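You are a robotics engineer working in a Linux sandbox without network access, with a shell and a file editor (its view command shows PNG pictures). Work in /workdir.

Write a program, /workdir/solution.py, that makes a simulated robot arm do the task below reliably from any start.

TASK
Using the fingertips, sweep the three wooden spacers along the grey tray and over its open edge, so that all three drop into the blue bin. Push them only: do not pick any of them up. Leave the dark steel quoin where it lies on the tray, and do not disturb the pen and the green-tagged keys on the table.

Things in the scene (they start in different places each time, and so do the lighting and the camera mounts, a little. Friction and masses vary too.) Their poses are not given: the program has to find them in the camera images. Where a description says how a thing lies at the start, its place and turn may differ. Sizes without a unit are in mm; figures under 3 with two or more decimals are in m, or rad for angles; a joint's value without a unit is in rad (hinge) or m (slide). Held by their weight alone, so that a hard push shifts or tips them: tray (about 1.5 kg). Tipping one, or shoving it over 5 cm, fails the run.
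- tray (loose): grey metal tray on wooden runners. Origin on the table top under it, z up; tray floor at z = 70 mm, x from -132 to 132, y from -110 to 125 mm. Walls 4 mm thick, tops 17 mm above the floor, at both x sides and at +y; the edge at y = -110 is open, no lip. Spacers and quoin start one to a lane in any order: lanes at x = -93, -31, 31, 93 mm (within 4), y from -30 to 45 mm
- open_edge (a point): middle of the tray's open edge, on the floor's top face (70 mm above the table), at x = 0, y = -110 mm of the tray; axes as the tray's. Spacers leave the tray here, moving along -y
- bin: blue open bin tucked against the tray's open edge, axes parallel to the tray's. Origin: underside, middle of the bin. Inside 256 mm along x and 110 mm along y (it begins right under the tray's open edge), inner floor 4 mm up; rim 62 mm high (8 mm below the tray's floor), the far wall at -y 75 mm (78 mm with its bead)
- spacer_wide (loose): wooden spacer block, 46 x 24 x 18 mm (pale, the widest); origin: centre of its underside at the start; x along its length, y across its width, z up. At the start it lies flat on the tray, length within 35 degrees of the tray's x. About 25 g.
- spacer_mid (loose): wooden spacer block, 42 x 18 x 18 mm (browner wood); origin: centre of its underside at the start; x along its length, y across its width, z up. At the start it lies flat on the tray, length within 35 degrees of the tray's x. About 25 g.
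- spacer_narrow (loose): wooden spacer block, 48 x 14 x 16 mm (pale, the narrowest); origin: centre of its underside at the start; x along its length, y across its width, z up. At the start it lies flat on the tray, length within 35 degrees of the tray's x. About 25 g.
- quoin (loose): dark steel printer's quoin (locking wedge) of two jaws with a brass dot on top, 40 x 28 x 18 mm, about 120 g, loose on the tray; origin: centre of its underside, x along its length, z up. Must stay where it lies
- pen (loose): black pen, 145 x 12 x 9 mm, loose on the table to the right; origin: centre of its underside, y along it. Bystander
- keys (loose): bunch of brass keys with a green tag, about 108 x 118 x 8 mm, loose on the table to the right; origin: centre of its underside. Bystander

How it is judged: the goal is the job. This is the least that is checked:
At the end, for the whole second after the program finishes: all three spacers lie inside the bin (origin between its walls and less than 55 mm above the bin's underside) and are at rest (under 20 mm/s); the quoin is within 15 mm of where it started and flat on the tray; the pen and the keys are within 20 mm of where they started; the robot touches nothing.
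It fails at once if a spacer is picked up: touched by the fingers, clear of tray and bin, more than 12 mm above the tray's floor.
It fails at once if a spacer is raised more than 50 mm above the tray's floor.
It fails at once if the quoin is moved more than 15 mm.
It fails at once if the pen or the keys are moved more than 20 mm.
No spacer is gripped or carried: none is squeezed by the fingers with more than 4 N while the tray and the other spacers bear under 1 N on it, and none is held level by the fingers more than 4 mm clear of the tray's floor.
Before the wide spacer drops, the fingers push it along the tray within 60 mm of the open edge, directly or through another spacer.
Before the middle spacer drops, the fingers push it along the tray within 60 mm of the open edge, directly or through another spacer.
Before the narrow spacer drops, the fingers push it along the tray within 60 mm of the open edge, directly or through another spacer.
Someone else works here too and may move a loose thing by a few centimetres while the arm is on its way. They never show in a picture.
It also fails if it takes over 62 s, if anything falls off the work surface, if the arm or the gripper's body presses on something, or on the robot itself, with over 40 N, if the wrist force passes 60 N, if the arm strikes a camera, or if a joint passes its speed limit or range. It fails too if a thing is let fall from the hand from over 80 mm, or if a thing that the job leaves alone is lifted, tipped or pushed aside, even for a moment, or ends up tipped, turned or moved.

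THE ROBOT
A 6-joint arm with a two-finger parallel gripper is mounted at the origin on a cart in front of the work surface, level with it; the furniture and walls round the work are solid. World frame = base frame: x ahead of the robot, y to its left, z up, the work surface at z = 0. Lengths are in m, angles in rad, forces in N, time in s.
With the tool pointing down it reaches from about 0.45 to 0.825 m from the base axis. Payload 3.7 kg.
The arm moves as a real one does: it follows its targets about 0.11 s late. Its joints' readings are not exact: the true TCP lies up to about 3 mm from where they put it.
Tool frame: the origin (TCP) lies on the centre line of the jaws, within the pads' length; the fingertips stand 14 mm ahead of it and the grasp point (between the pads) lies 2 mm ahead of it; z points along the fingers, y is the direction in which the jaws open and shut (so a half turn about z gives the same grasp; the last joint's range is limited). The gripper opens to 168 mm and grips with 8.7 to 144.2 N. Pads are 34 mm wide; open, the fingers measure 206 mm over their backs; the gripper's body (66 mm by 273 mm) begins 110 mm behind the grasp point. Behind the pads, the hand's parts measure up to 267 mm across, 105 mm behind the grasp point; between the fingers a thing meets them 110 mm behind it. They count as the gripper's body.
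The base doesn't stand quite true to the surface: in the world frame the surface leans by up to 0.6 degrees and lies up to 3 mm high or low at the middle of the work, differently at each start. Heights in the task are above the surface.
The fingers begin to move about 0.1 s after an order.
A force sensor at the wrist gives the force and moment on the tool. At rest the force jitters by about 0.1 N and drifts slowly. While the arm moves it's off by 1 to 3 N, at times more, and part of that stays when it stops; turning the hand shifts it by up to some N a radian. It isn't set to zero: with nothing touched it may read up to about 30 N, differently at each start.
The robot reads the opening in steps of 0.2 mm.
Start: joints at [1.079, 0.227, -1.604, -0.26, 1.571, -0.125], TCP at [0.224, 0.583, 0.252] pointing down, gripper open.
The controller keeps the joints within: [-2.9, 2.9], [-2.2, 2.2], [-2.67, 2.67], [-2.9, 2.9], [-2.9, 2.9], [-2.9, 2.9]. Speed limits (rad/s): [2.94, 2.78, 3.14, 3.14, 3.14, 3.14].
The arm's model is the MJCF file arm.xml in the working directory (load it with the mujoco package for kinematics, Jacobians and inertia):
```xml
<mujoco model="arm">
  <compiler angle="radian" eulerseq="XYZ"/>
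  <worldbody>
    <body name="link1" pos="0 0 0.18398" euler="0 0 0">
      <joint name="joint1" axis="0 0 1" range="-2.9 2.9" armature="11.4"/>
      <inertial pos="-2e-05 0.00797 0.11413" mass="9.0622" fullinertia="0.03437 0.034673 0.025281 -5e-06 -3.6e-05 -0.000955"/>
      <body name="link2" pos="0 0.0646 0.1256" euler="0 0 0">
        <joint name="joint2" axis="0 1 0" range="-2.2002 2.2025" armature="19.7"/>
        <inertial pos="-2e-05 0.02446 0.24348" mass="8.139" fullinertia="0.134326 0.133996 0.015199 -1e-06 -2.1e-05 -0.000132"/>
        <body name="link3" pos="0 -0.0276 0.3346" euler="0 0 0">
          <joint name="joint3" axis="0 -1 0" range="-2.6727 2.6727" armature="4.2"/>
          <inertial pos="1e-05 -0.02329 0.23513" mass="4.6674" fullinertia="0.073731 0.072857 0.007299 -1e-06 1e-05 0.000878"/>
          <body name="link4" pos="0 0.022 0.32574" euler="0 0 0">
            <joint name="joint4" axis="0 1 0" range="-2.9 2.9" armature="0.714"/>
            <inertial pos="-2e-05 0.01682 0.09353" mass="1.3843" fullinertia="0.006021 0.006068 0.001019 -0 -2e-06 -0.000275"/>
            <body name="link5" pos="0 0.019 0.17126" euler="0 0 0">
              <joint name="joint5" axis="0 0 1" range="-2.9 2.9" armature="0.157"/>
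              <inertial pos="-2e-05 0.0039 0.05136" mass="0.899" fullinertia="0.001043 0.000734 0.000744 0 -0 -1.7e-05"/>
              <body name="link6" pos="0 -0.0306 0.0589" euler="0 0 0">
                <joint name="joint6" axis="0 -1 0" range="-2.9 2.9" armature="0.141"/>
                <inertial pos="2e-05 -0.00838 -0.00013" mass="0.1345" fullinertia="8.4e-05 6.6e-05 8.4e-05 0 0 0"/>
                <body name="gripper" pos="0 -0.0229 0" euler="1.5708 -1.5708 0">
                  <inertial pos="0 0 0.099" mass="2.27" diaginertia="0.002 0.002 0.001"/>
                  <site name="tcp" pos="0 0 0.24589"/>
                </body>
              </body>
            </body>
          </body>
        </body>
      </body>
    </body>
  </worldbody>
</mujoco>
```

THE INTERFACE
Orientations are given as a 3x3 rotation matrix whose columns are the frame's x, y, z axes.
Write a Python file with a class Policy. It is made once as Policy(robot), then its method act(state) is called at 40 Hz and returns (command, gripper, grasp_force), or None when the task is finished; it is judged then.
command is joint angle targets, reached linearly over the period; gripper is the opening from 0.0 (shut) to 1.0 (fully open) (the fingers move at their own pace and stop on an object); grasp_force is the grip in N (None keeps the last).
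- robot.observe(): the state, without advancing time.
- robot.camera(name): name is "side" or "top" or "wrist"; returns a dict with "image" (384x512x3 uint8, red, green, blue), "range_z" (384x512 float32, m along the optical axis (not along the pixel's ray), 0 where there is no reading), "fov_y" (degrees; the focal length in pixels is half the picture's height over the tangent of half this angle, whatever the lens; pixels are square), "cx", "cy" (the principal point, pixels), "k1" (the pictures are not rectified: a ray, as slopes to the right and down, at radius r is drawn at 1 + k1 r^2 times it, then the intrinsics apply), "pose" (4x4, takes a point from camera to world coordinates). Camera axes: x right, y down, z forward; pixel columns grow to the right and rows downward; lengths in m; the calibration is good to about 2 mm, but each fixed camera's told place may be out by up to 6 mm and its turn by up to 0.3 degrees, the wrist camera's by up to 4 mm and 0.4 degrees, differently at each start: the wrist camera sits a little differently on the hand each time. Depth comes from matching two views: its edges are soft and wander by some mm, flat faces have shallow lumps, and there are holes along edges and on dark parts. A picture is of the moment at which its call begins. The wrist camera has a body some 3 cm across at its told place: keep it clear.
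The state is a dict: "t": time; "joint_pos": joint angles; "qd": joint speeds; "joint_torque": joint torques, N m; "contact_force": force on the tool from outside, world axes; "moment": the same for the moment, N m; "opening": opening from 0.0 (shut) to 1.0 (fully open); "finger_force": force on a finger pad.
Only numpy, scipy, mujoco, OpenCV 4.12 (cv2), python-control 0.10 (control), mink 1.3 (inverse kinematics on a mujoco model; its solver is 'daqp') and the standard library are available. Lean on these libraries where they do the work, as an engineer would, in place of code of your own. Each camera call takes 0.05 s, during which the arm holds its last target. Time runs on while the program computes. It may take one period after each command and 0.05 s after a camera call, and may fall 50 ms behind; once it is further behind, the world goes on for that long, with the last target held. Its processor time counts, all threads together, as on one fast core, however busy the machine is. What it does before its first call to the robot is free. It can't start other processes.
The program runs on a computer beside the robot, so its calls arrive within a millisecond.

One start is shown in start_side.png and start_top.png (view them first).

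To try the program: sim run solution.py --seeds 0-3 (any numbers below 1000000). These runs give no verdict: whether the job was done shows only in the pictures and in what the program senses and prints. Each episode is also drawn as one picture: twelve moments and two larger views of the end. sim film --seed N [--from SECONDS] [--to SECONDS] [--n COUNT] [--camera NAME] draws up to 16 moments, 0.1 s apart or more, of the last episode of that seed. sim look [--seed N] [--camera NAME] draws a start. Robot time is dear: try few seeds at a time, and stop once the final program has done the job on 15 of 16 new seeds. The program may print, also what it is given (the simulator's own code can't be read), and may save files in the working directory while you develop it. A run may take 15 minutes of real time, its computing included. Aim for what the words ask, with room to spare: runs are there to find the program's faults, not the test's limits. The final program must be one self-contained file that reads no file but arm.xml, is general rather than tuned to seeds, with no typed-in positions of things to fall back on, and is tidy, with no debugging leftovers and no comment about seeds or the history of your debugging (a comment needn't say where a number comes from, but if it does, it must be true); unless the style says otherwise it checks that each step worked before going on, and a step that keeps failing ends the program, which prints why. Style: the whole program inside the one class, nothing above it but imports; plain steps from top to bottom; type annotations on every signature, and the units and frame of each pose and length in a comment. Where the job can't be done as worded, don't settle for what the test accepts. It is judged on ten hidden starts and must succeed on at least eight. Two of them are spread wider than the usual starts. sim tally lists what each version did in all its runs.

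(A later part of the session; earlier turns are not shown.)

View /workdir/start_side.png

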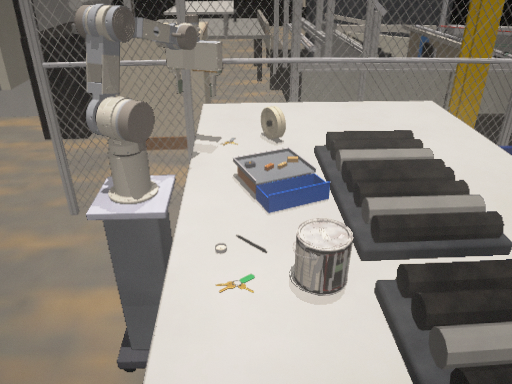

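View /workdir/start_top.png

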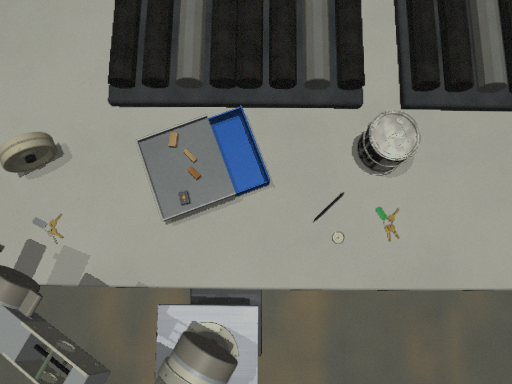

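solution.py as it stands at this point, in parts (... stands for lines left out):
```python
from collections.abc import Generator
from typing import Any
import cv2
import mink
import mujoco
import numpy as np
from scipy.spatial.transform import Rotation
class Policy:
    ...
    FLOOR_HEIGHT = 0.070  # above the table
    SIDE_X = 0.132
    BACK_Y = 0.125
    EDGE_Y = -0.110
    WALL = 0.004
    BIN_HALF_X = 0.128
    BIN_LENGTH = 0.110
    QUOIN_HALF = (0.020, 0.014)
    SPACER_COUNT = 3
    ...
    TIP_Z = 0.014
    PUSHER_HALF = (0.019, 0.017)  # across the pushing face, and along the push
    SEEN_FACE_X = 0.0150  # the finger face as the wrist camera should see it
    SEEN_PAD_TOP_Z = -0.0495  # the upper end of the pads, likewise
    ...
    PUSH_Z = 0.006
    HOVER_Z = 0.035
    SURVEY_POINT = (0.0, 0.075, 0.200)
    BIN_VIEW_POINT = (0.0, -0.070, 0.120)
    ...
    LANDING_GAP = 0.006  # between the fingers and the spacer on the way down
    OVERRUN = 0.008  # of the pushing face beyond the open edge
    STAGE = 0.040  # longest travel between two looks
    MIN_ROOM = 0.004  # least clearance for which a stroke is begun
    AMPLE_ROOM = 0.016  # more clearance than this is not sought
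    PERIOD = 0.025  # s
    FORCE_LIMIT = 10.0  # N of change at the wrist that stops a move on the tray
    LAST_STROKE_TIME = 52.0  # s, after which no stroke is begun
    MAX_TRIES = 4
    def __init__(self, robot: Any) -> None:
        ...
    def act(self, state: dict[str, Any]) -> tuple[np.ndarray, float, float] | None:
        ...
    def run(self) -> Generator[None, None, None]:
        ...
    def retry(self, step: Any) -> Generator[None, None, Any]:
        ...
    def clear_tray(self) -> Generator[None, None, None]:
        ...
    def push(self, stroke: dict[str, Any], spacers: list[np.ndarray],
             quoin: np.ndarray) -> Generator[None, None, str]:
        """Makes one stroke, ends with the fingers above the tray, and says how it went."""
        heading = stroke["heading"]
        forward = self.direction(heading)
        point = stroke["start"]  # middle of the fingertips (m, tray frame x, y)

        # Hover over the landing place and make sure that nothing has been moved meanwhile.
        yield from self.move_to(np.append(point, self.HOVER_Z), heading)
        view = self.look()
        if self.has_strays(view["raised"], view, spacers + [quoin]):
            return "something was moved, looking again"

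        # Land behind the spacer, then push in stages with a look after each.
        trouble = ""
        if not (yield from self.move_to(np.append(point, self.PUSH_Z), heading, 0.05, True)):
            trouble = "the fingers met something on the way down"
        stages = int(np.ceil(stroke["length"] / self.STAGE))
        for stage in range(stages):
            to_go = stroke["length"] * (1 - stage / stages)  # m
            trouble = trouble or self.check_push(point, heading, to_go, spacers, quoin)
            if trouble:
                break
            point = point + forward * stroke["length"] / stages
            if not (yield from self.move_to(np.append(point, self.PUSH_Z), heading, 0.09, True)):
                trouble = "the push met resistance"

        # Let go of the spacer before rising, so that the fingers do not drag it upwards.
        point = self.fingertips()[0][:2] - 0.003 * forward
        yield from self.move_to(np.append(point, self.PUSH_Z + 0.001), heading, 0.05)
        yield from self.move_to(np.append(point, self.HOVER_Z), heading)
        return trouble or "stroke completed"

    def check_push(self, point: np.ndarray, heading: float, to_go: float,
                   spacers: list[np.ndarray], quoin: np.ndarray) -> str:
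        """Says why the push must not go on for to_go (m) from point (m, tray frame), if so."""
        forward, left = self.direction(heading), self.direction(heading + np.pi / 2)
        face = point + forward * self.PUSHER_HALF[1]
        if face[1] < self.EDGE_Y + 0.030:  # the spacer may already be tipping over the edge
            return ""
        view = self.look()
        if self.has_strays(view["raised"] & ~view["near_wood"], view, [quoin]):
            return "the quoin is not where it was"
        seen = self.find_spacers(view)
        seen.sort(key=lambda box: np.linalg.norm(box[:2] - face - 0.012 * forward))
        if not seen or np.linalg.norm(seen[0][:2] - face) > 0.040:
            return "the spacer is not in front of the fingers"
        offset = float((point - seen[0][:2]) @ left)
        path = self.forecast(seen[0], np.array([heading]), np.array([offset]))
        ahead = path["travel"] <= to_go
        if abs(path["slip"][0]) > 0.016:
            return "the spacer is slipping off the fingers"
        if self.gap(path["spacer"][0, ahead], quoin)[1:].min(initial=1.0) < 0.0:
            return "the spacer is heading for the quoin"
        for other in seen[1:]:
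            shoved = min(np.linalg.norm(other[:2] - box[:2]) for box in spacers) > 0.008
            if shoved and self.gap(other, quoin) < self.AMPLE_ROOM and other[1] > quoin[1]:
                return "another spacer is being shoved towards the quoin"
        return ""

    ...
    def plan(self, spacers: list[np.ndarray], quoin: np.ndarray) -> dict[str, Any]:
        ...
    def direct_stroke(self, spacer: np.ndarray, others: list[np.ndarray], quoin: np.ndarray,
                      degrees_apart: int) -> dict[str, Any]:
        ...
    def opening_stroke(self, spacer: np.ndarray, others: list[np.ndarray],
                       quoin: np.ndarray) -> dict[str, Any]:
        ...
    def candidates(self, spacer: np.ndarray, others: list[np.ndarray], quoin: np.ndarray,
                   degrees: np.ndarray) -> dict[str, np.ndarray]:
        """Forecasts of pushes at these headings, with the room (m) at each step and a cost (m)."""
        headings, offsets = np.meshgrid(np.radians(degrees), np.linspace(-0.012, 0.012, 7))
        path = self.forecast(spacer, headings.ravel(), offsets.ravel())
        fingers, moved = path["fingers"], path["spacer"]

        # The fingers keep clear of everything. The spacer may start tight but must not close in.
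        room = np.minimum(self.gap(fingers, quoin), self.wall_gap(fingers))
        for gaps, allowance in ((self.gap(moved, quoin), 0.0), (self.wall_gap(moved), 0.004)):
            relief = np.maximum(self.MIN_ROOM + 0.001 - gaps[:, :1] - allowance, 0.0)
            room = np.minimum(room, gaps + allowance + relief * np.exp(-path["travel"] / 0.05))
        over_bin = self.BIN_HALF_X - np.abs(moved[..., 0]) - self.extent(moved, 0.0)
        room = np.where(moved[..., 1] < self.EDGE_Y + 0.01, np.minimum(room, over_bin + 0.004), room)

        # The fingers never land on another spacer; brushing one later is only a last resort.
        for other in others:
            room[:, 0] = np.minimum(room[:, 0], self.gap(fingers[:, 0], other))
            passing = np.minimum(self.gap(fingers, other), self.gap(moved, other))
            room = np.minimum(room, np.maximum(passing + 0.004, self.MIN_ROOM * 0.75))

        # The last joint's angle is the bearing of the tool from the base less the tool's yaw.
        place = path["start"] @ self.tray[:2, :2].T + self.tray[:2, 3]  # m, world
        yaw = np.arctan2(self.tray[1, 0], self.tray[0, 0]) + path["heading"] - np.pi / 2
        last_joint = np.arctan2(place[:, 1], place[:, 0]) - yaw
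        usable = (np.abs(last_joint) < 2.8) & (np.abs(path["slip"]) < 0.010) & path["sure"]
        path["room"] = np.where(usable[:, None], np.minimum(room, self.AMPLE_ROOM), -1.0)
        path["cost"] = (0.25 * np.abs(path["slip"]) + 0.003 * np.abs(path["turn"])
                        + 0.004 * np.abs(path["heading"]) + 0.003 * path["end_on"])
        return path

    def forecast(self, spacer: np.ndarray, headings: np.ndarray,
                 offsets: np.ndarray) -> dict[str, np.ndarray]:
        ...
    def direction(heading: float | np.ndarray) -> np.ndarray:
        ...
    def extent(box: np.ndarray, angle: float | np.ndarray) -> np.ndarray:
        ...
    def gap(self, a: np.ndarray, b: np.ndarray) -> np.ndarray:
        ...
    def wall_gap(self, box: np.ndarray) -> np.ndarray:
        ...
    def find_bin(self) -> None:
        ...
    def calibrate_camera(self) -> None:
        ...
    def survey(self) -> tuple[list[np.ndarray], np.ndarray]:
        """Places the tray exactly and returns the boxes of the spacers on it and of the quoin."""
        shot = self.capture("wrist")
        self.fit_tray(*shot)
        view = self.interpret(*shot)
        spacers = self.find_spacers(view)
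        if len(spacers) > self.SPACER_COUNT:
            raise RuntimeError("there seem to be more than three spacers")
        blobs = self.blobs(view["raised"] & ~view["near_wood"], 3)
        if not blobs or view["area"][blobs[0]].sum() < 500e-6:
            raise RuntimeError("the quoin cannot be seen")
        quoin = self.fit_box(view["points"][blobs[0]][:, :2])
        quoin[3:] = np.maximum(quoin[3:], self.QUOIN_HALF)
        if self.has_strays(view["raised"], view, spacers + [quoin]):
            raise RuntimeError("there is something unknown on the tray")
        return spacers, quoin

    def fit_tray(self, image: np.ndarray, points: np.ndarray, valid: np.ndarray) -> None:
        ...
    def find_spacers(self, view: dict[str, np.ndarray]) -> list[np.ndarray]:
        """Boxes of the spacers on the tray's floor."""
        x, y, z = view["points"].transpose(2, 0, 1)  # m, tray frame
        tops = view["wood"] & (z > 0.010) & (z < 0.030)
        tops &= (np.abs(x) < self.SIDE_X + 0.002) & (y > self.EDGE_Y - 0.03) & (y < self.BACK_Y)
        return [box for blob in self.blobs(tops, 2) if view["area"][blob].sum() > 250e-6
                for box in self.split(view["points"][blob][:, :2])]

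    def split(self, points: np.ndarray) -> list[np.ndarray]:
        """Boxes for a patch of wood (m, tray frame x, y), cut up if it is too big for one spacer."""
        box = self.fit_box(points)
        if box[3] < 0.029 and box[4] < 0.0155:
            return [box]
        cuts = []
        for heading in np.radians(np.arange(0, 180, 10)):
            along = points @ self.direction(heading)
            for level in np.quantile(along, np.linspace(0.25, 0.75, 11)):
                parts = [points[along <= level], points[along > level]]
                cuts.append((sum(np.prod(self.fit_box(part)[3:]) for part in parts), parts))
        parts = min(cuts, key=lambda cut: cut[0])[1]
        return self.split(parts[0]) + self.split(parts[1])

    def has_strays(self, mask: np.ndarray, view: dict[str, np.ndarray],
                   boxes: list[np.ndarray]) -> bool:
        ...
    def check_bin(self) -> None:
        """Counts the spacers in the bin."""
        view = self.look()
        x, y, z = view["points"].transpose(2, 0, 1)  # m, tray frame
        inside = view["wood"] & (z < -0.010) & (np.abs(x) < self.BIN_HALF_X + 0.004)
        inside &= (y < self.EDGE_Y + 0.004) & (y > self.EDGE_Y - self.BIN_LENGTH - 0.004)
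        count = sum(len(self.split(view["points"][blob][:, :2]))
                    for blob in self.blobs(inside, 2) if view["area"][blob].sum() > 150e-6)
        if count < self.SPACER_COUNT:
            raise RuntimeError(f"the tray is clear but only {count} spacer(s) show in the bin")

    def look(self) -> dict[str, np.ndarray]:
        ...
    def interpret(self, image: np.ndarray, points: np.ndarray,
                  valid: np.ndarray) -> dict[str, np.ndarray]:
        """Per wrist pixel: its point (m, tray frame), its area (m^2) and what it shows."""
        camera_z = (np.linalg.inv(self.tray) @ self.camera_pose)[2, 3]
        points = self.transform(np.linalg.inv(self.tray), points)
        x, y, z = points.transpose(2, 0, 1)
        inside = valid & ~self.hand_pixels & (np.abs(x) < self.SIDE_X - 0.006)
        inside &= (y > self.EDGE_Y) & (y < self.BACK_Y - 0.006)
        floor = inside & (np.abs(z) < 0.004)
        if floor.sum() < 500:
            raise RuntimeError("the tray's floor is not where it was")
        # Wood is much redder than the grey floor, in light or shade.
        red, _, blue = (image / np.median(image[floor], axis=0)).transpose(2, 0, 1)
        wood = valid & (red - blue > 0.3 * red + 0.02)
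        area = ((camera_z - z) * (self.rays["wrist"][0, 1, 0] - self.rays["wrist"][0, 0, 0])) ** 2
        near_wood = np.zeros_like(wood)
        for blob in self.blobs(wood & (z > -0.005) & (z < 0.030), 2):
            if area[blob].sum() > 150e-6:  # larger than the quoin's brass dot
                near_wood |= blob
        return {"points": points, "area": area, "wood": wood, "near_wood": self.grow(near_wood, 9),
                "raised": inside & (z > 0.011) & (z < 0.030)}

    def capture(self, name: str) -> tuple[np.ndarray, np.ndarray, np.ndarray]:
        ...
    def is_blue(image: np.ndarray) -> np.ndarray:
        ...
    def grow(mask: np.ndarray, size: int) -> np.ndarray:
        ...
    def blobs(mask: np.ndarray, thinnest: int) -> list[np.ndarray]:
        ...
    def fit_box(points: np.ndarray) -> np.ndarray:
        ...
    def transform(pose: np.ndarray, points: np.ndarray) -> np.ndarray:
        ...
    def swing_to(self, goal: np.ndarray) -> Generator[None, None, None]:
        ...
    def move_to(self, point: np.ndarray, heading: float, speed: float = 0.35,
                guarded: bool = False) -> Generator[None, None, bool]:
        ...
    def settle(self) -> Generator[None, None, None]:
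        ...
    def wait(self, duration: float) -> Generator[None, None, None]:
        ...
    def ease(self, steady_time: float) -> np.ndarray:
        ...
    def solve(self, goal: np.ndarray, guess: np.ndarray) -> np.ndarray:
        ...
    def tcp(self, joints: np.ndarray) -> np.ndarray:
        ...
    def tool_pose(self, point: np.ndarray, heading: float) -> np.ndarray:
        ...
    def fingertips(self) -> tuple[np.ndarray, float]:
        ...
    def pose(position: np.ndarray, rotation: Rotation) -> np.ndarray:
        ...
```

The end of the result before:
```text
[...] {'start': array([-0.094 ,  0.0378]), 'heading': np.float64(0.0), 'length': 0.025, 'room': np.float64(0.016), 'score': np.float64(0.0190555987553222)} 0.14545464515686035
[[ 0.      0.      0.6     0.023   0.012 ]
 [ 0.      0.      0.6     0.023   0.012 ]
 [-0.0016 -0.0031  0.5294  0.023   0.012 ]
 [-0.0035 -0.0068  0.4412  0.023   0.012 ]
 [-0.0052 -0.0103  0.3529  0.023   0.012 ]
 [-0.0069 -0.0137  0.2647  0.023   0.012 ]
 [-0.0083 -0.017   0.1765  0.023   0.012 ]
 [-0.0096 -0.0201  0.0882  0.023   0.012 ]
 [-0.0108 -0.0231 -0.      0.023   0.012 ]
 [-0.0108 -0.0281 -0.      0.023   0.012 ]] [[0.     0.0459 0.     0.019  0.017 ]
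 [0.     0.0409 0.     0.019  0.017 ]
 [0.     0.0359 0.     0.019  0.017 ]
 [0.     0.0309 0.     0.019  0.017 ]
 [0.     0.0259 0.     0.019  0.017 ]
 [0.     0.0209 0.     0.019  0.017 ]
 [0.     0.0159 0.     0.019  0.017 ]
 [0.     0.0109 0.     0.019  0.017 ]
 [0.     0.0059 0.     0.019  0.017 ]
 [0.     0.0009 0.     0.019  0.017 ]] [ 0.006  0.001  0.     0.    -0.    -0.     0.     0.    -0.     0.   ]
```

```bash
cd /workdir; sim run dbg.py --seeds 1-3
```

```text
seed 1: ran (30.12 s, 0.52 s of it while the program computed)
  peaks (forces smoothed over 0.04 s; joint_speed as a share of its limit): {'wrist_N': 4.59, 'joint_speed': 0.43}
  printed:
    shift [ 0.4  2.  -0.4]
    t 2.5 tray [556.9  43.8  68.2] 21.8 Q [ 90.   -0.6 -17.   41.6  29.2] S [-98.2   2.2  -6.   49.8  24.8] [27.2 29.4  1.5 40.5 19.8] [-33.6 -28.   -3.4  48.3  13.9]
      plan [27.2 62.9] hd 0 len 164 room 16.0
         [27.  29.   1.7 43.  23.5] off 0.2 slip -0.5 gap 4.5
         [25.9  7.  -0.5 42.7 24.1] off 1.3 slip -1.2 gap -6.2
         [ 25.1 -26.5  -2.5  42.7  23.1] off 2.1 slip -1.6 gap -5.6
         [ 24.9 -58.9  -2.2  43.   23.8] off 2.3 slip -1.9 gap -6.3
    9.9 s: stroke completed
    t 11.8 tray [555.5  44.2  68.2] 21.9 Q [ 90.8  -2.2 -17.5  41.   29.1] S [-96.9   1.4  -6.2  50.7  24.8] [-31.7 -29.   -2.4  48.1  13.3]
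      plan [-31.7   1.7] hd 0 len 103 room 16.0
         [-32.8 -28.8  -3.7  48.7  18.7] off 1.1 slip -0.5 gap 2.6
         [-33.5 -55.   -3.7  48.6  18.7] off 1.8 slip -1.2 gap -5.5
    17.9 s: stroke completed
    t 19.4 tray [555.7  44.8  68.2] 22.0 Q [ 90.3  -2.8 -15.8  42.5  28.9] S [-97.2   1.2  -6.7  49.6  24.8]
      plan [-95.2  40.8] hd 3 len 142 room 12.7
         [-97.    1.4  -5.9  48.4  30.2] off 3.8 slip -1.2 gap 3.6
         [-94.2 -19.9   2.7  47.6  30.5] off 2.2 slip -2.1 gap -7.2
         [-85.4 -57.1  10.2  36.1  29.2] off -4.7 slip 2.8 gap -6.5
    26.2 s: stroke completed
    t 27.7 tray [555.6  44.4  68.2] 21.7 Q [ 91.6  -1.4 -15.8  41.4  29.2] S
    Done: the tray is clear and all three spacers are in the bin.
    d/run_2.pkl
seed 2: ran (36.04 s, 0.24 s of it while the program computed)
  peaks (forces smoothed over 0.04 s; joint_speed as a share of its limit): {'wrist_N': 4.58, 'joint_speed': 0.44}
  printed:
    shift [ 1.6 -1.3 -1.4]
    t 2.8 tray [532.7  54.6  70.1] -3.1 Q [-93.4  22.7 -21.4  41.3  29.2] S [-35.   18.9 -31.   47.9  24.7] [ 29.2  19.8 -23.9  42.5  18.7] [96.2 21.   9.5 48.1 15.1]
      plan [37.2 57.6] hd -6 len 160 room 15.8
         [ 29.6  19.7 -25.   44.1  22.3] off 3.6 slip 1.2 gap 3.8
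         [30.4 -4.8 -7.  42.3 23.2] off 0.3 slip -0.1 gap -6.1
         [ 26.2 -44.2  -8.3  42.8  24.4] off 0.3 slip 0.2 gap -7.5
         [ 22.1 -84.8  -9.7  42.7  23.5] off 0.1 slip 0.7 gap -6.5
    9.6 s: stroke completed
    t 11.1 tray [532.5  53.9  70.1] -2.8 Q [-93.1  24.3 -21.7  42.5  28.8] S [-34.9  19.8 -30.3  49.3  24.5] [96.2 20.8  9.1 48.2 15.4]
      plan [94.1 56.6] hd -3 len 158 room 14.7
         [96.7 20.9  7.9 48.5 19.5] off -4.5 slip 2.2 gap 4.3
    14.3 s: another spacer is being shoved towards the quoin
    t 15.9 tray [531.8  55.   70.1] -2.7 Q [-91.9  23.4 -25.6  43.4  29.7] S [-34.3  19.3 -31.4  48.5  24.8] [97.2 20.1  9.3 48.5 14.9]
      plan [95.1 55.7] hd -3 len 157 room 13.6
         [97.4 19.6  8.3 48.5 18.8] off -4.3 slip 1.9 gap 5.0
    19.0 s: another spacer is being shoved towards the quoin
    t 20.6 tray [532.6  53.9  70.1] -2.9 Q [-93.3  23.8 -22.9  42.6  29. ] S [-35.   20.  -31.1  47.9  24.6] [96.1 21.2  9.3 49.4 15.4]
      plan [94.  57.1] hd -3 len 158 room 14.3
         [96.4 20.9  8.3 48.4 18.8] off -4.3 slip 2.0 gap 5.1
    23.7 s: another spacer is being shoved towards the quoin
    t 25.3 tray [532.   54.3  70.1] -2.8 Q [-92.7  23.7 -24.4  43.7  29.5] S [-34.3  19.6 -30.9  49.3  24.9] [96.6 20.9  9.4 47.8 15.1]
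      plan [94.5 56.5] hd -3 len 158 room 14.5
         [96.9 20.3  7.3 47.8 18.9] off -4.3 slip 2.2 gap 5.4
    28.4 s: another spacer is being shoved towards the quoin
    t 30.0 tray [532.4  54.3  70.1] -3.0 Q [-92.8  24.  -22.8  43.7  28.7] S [-34.8  19.7 -31.6  48.7  25.1] [95.6 20.9  9.1 47.2 14.9]
      plan [93.5 56.2] hd -3 len 157 room 15.9
         [96.8 20.7  7.9 48.7 18.7] off -5.2 slip 3.0 gap 4.5
    33.1 s: another spacer is being shoved towards the quoin
    t 34.7 tray [532.7  54.2  70.1] -2.8 Q [-92.9  23.4 -22.1  42.4  28.3] S [-35.3  19.7 -30.7  47.9  25.1] [96.5 21.1  8.6 49.6 15.1]
    Stopped: 5 strokes in a row dropped no spacer (last: another spacer is being shoved towards the quoin).
    d/run_3.pkl
seed 3: ran (19.29 s, 5.84 s of it while the program computed)
  peaks (forces smoothed over 0.04 s; joint_speed as a share of its limit): {'wrist_N': 4.73, 'joint_speed': 0.44}
  printed:
    shift [-1.7 -0.7  1.1]
    t 2.6 tray [579.6  -6.3  68.2] 11.2 Q [-29.1 -23.1 -15.7  40.8  28.6] S [ 28.8  13.8 -22.1  46.1  25.7] [-98.4   1.4  -1.4  46.5  18.6] [90.4 18.4 32.4 47.2 14.1]
      plan [-96.2  35.6] hd 3 len 137 room 14.1
         [-98.8   1.9   0.3  43.7  23.2] off 4.4 slip -3.8 gap 4.0
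         [-98.1 -22.1   0.6  43.   23.7] off 4.9 slip -4.4 gap -6.4
         [-96.5 -57.9  -2.3  43.8  21. ] off 5.2 slip -4.1 gap -4.5
    7.8 s: another spacer is being shoved towards the quoin
    t 9.3 tray [579.5  -6.3  68.2] 11.2 Q [-29.8 -24.4 -13.   41.3  28.9] S [ 29.5  13.7 -24.2  45.4  24.9] [-95.9 -55.9   3.3  45.5  16.7] [90.6 18.1 31.7 47.8 12.7]
      plan [-95.3 -23.3] hd 6 len 78 room 16.0
         [-96.7 -55.5   1.7  43.5  24.3] off 4.7 slip -3.8 gap 1.2
    Stopped: maximum recursion depth exceeded.
    d/run_1.pkl
seed 1 drawn, picture: /workdir/pics/film_4_1.png
seed 2 drawn, picture: /workdir/pics/film_4_2.png
seed 3 drawn, picture: /workdir/pics/film_4_3.png
3 run
```

```bash
cd /workdir; cat > viz.py <<'E'
import pickle,numpy as np,cv2,sys
from solution import Policy
log,fl=pickle.load(open(sys.argv[1],'rb'))
class R:
    k=0
    def camera(s,n): return log[s.k][1]
r=R(); p=Policy(r)
def at(k): r.k=k; p.state=log[k][2]; p.target=log[k][3]; p.tray=log[k][4]
at(1); p.calibrate_camera(); rows=[]
for k in map(int,sys.argv[2].split(',')):
    at(k); v=p.look(); im=log[k][1]['image'][...,::-1].copy(); z=v['points'][...,2]
    m=im.copy(); m[v['raised']]=(255,0,0); m[v['wood']]=(0,255,255); m[v['wood']&(z>.01)]=(0,0,255)
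    h=cv2.applyColorMap(np.clip((z+.005)/.035*255,0,255).astype('u1'),cv2.COLORMAP_TURBO)
    rows.append(np.hstack([im[:300],m[:300],h[:300]]))
cv2.imwrite(sys.argv[3] if len(sys.argv)>3 else 'm.png',np.vstack(rows)); print(len(log))
E
python viz.py d/run_1.pkl 2,4,5,7,10,11 m.png; python viz.py d/run_3.pkl 2,5,11 m2.png
```

View /workdir/m.png

View /workdir/m2.png

```text
24
Traceback (most recent call last):
  File "/workdir/viz.py", line 11, in <module>
    at(k); v=p.look(); im=log[k][1]['image'][...,::-1].copy(); z=v['points'][...,2]
    ~~^^^
  File "/workdir/viz.py", line 8, in at
    def at(k): r.k=k; p.state=log[k][2]; p.target=log[k][3]; p.tray=log[k][4]
                              ~~~^^^
IndexError: list index out of range
```

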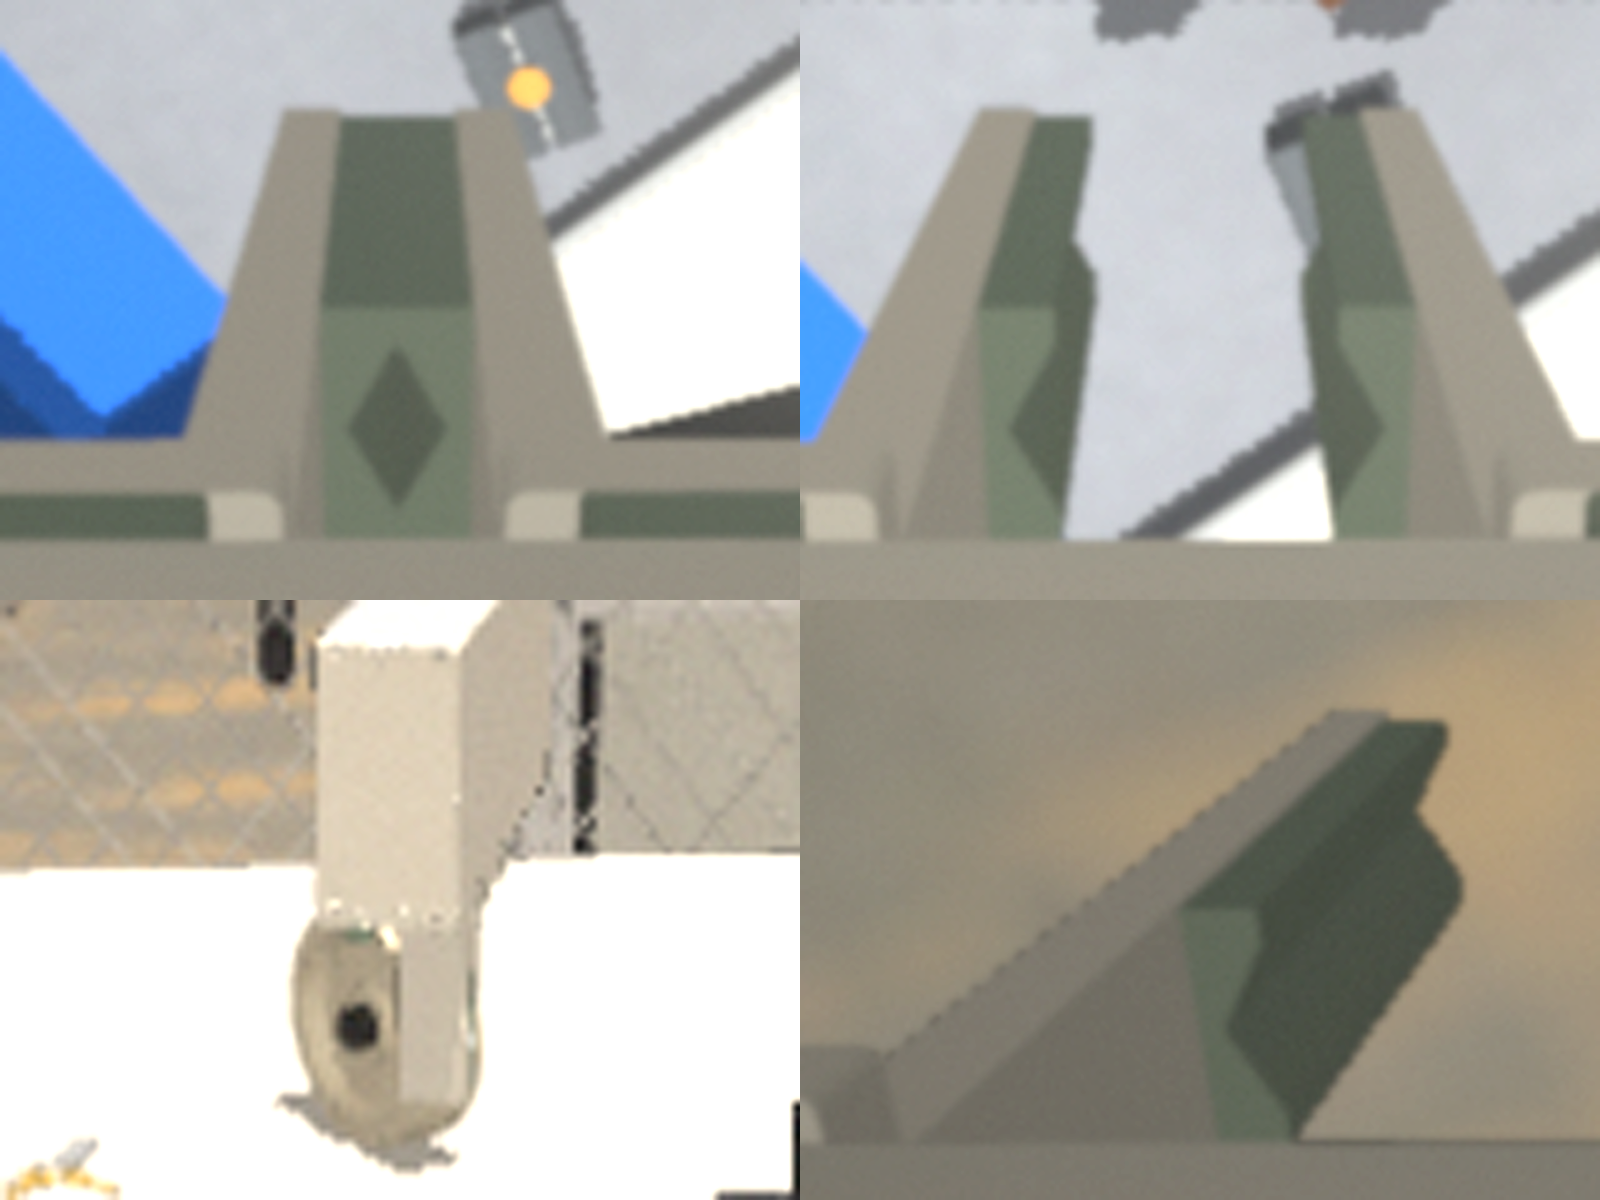

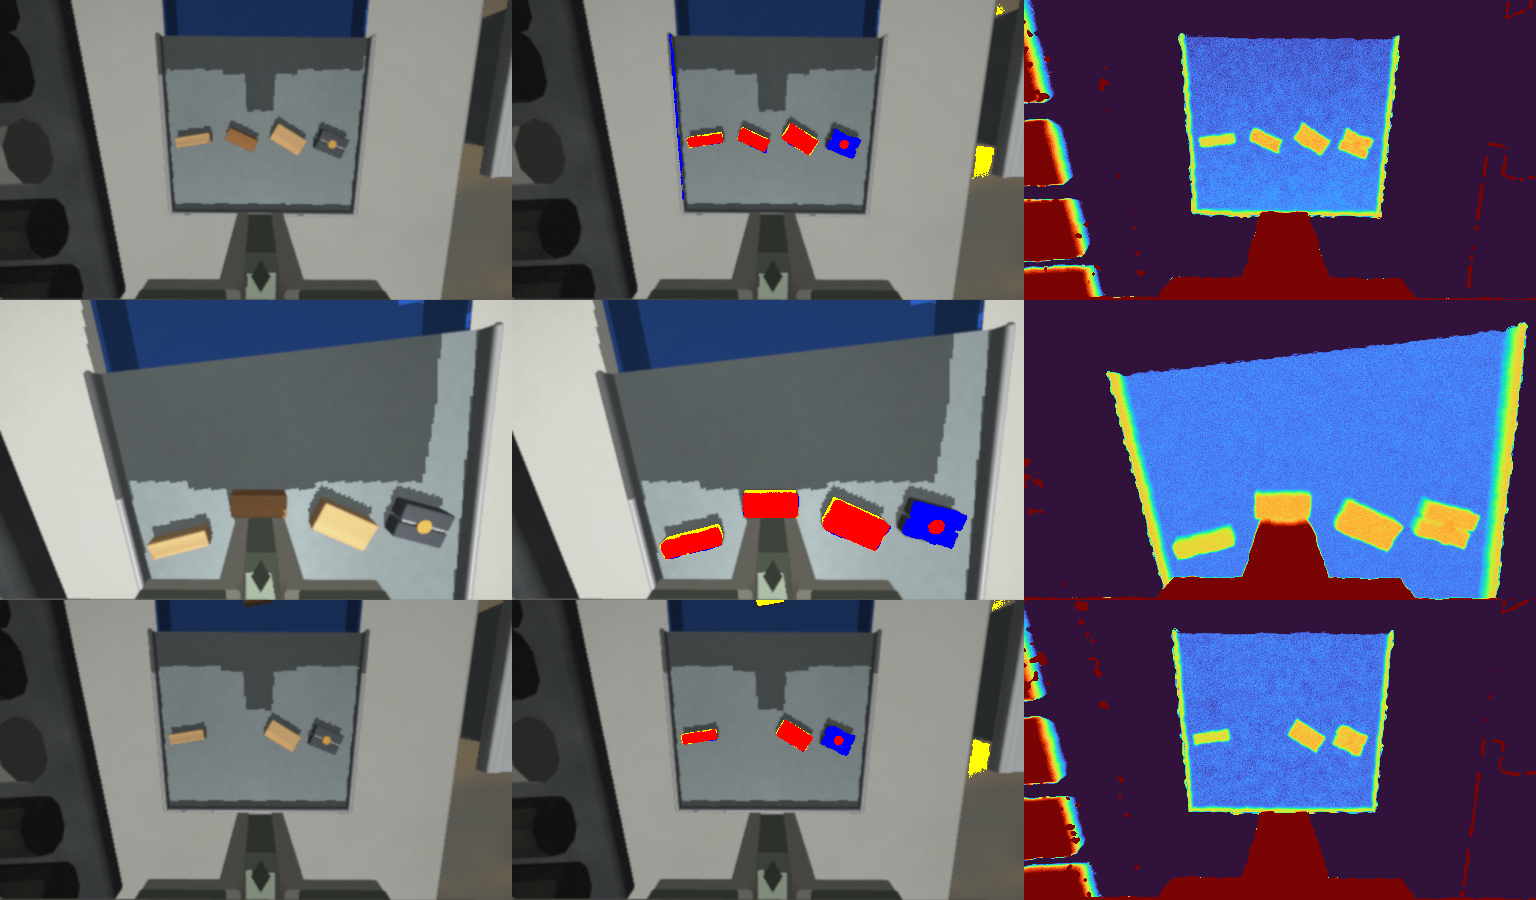

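```bash
cd /workdir; python - <<'E'
s=open('solution.py').read()
def rep(a,b):
    global s
    assert s.count(a)==1,a
    s=s.replace(a,b)
def between(a,b,new):
    global s
    i=s.index(a); j=s.index(b,i); s=s[:i]+new+s[j:]
between('        for other in seen[1:]:','        return ""\n\n    # ---','')
rep('''to_go: float,
                   spacers: list[np.ndarray], quoin: np.ndarray) -> str:''','''to_go: float, quoin: np.ndarray) -> str:''')
rep('to_go, spacers, quoin)','to_go, quoin)')
between("        # The fingers never land on another","        # The last joint's",'''        # The fingers never land on another spacer. Shoving one along is a last resort, and then
        # its way must be clear too.
        for other in others:
            room[:, 0] = np.minimum(room[:, 0], self.gap(fingers[:, 0], other))
            passing = np.minimum(self.gap(fingers, other), self.gap(moved, other))
            shove = np.cumsum(np.minimum.accumulate(passing, axis=1) < 0, axis=1) * path["travel"][1]
            shoved = np.broadcast_to(other, moved.shape).copy()
            shoved[..., :2] += self.direction(path["heading"])[:, None] * shove[..., None]
            its_room = np.minimum(self.gap(shoved, quoin) - 0.006, self.wall_gap(shoved))
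            room = np.minimum(room, np.maximum(passing + 0.004, self.MIN_ROOM * 0.75))
            room = np.where(shove > 0, np.minimum(room, its_room), room)

''')
between('        return [box for blob in self.blobs(tops','        cuts = []','''        return [box for blob in self.blobs(tops, 2) if view["area"][blob].sum() > 250e-6
                for box in self.split(self.top_face(view, blob), self.SPACER_COUNT - 1)]

    @staticmethod
    def top_face(view: dict[str, np.ndarray], blob: np.ndarray) -> np.ndarray:
        """Points (m, tray frame x, y) of a block's top, with the depth noise taken out."""
        points = view["points"][blob]
        height = np.median(points[:, 2])
        sight = points[points[:, 2] > height - 0.003] - view["eye"]
        return view["eye"][:2] + sight[:, :2] * (height - view["eye"][2]) / sight[:, 2:]

    def split(self, points: np.ndarray, most_cuts: int) -> list[np.ndarray]:
        """Boxes for a patch of wood (m, tray frame x, y), cut up if it is too big for one spacer."""
        box = self.fit_box(points)
        if (box[3] < 0.029 and box[4] < 0.0155) or most_cuts == 0 or len(points) < 100:
            return [box]
''')
rep("return self.split(parts[0]) + self.split(parts[1])","return [box for part in parts for box in self.split(part, most_cuts - 1)]")
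rep('self.split(view["points"][blob][:, :2]))','self.split(view["points"][blob][:, :2], self.SPACER_COUNT - 1))')
rep('quoin = self.fit_box(view["points"][blobs[0]][:, :2])','quoin = self.fit_box(self.top_face(view, blobs[0]))')
rep('camera_z = (np.linalg.inv(self.tray) @ self.camera_pose)[2, 3]','eye = (np.linalg.inv(self.tray) @ self.camera_pose)[:3, 3]')
rep('(camera_z - z)','(eye[2] - z)')
rep('return {"points": points,','return {"eye": eye, "points": points,')
open('solution.py','w').write(s)
E
cat > re_.py <<'E'
import pickle,numpy as np,cv2,sys
from solution import Policy
np.set_printoptions(precision=1,suppress=True,linewidth=200)
def _f(b): return np.r_[b[:2]*1e3,(np.degrees(b[2])+90)%180-90,b[3:]*2e3]
for fn in sys.argv[1:]:
  log,fl=pickle.load(open(fn,'rb'))
  class R:
    k=0
    def camera(s,n): return log[s.k][1]
  r=R(); p=Policy(r)
  def at(k): r.k=k; p.state=log[k][2]; p.target=log[k][3]; p.tray=log[k][4]
  at(1); p.calibrate_camera()
  for k in range(3,len(log)):
    at(k); v=p.look(); x,y,z=v['points'].transpose(2,0,1); tip=p.fingertips()[0]
    fm=(abs(z)<.005)&(np.hypot(x-tip[0],y-tip[1])<.06)
    print(k,tip*1e3,'floor %.1f'%(np.median(z[fm])*1e3),*[_f(b) for b in p.find_spacers(v)])
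E
python re_.py d/run_1.pkl d/run_2.pkl;python viz.py d/run_1.pkl 5,7,9,10 m.png
```

View /workdir/m.png

View /workdir/pics/film_4_1.png

```text
3 [-96.2  35.6  35. ] floor 0.7 [ 28.2  10.6 -24.8  45.   25.4] [-97.1  -1.1   2.9  40.   17.6] [88.6 15.8 29.5 49.4 13.6]
4 [-96.2  35.6   6. ] floor 0.7 [ 27.7  10.8 -22.5  46.1  25.4] [-97.2  -1.1   1.2  40.1  18.8] [83.6 12.6 31.5 38.7 13.2]
5 [-94.4   1.5   6. ] floor 0.9 [ 27.8   9.7 -23.3  45.1  26.5] [-96.5 -24.7   2.9  39.8  19.3] [87.5 14.4 31.7 48.3 12.7]
6 [-92.6 -32.7   6. ] floor 1.1 [ 27.4  10.  -24.6  45.7  27.2] [-95.2 -58.6   2.9  40.4  18.5] [88.3 14.4 33.7 51.7 14. ]
7 [ -0.  75. 200.] floor -0.0 [ 29.8  12.4 -23.2  43.2  22.5] [-93.2 -56.2   3.   40.5  15.5] [90.4 16.9 30.5 46.4 11.2]
8 [-95.3 -23.3  35. ] floor 1.0 [ 27.9   9.8 -25.8  44.2  26.6] [-95.  -58.8   2.5  40.4  17.7] [88.6 14.8 31.  49.9 12.6]
9 [-95.3 -23.3   6. ] floor 1.0 [ 27.7   9.5 -22.3  45.6  27.6] [-94.9 -58.7   3.3  39.8  18.6] [87.1 13.6 32.2 47.4 13.1]
10 [-91.2 -62.2   6. ] floor 1.2 [-92.4 -87.6   6.   40.4  19.3] [28.5 -1.7  5.9 44.3 10.2] [-147.9  -83.9   23.1  412.6    0.9] [41.9 -6.1 29.2 14.2  5.9]
3 [27.2 62.9 35. ] floor 0.4 [-95.   -0.4  -6.2  46.7  23.6] [27.8 26.3  2.  40.9 18.1] [-31.9 -29.7  -3.7  46.8  13.3]
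4 [27.2 62.9  6. ] floor 0.5 [-94.9  -0.6  -5.8  47.5  23.7] [-31.9 -29.9  -3.4  47.5  13.6] [28.3 26.   2.6 40.2 18.7]
5 [27.2 30.1  6. ] floor 0.7 [-94.9  -1.4  -6.5  47.4  24.5] [27.1  4.4 -0.  40.2 20.3] [-31.8 -30.9  -3.3  47.7  13.4]
6 [27.2 -2.7  6. ] floor 0.8 [-95.6  -1.6  -6.4  47.3  24.7] [ 26.4 -28.2  -0.1  39.9  19.5] [-31.8 -31.1  -3.   47.7  14.7]
7 [ 27.2 -35.5   6. ] floor 1.0 [-95.1  -2.2  -6.   46.7  25.2] [ 26.3 -60.9  -0.   40.1  19.5] [-32.  -31.4  -2.7  47.1  15.4]
8 [ -0.  75. 200.] floor -0.0 [-95.6   0.4  -5.8  46.   21.7] [-32.2 -28.8  -0.   47.1  11.2]
9 [-31.7   1.7  35. ] floor 0.9 [-94.7  -2.3  -6.9  46.4  24.1] [-31.1 -31.4  -3.9  45.7  14.4]
10 [-31.7   1.7   6. ] floor 1.0 [-94.6  -2.1  -5.7  46.3  25. ] [-31.7 -31.7  -4.3  46.4  14.2]
11 [-31.7 -32.5   6. ] floor 1.2 [-31.9 -56.2  -0.1  45.   15.8] [-99.6 -12.5 -10.   36.6   5.3] [-2837.7   774.4   -16.   5698.6     3.1] [-95.5  -5.2  -7.2  46.7  18.4]
12 [ -0.  75. 200.] floor -0.0 [-94.5  -0.3  -7.7  44.7  22.4]
13 [-95.2  40.8  35. ] floor 1.1 [-95.5  -1.7  -6.3  44.8  23.9]
14 [-95.2  40.8   6. ] floor 1.1 [-95.7  -2.1  -6.3  45.3  24.4]
15 [-93.4   5.3   6. ] floor 1.3 [-93.1 -22.9   1.7  44.5  25.5]
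16 [-91.5 -30.1   6. ] floor 1.4 [-91.4 -58.2   2.9  44.3  24.7]
17 [ -0.  75. 200.] floor -0.0
18 [ -0. -70. 120.] floor 0.9
11
```

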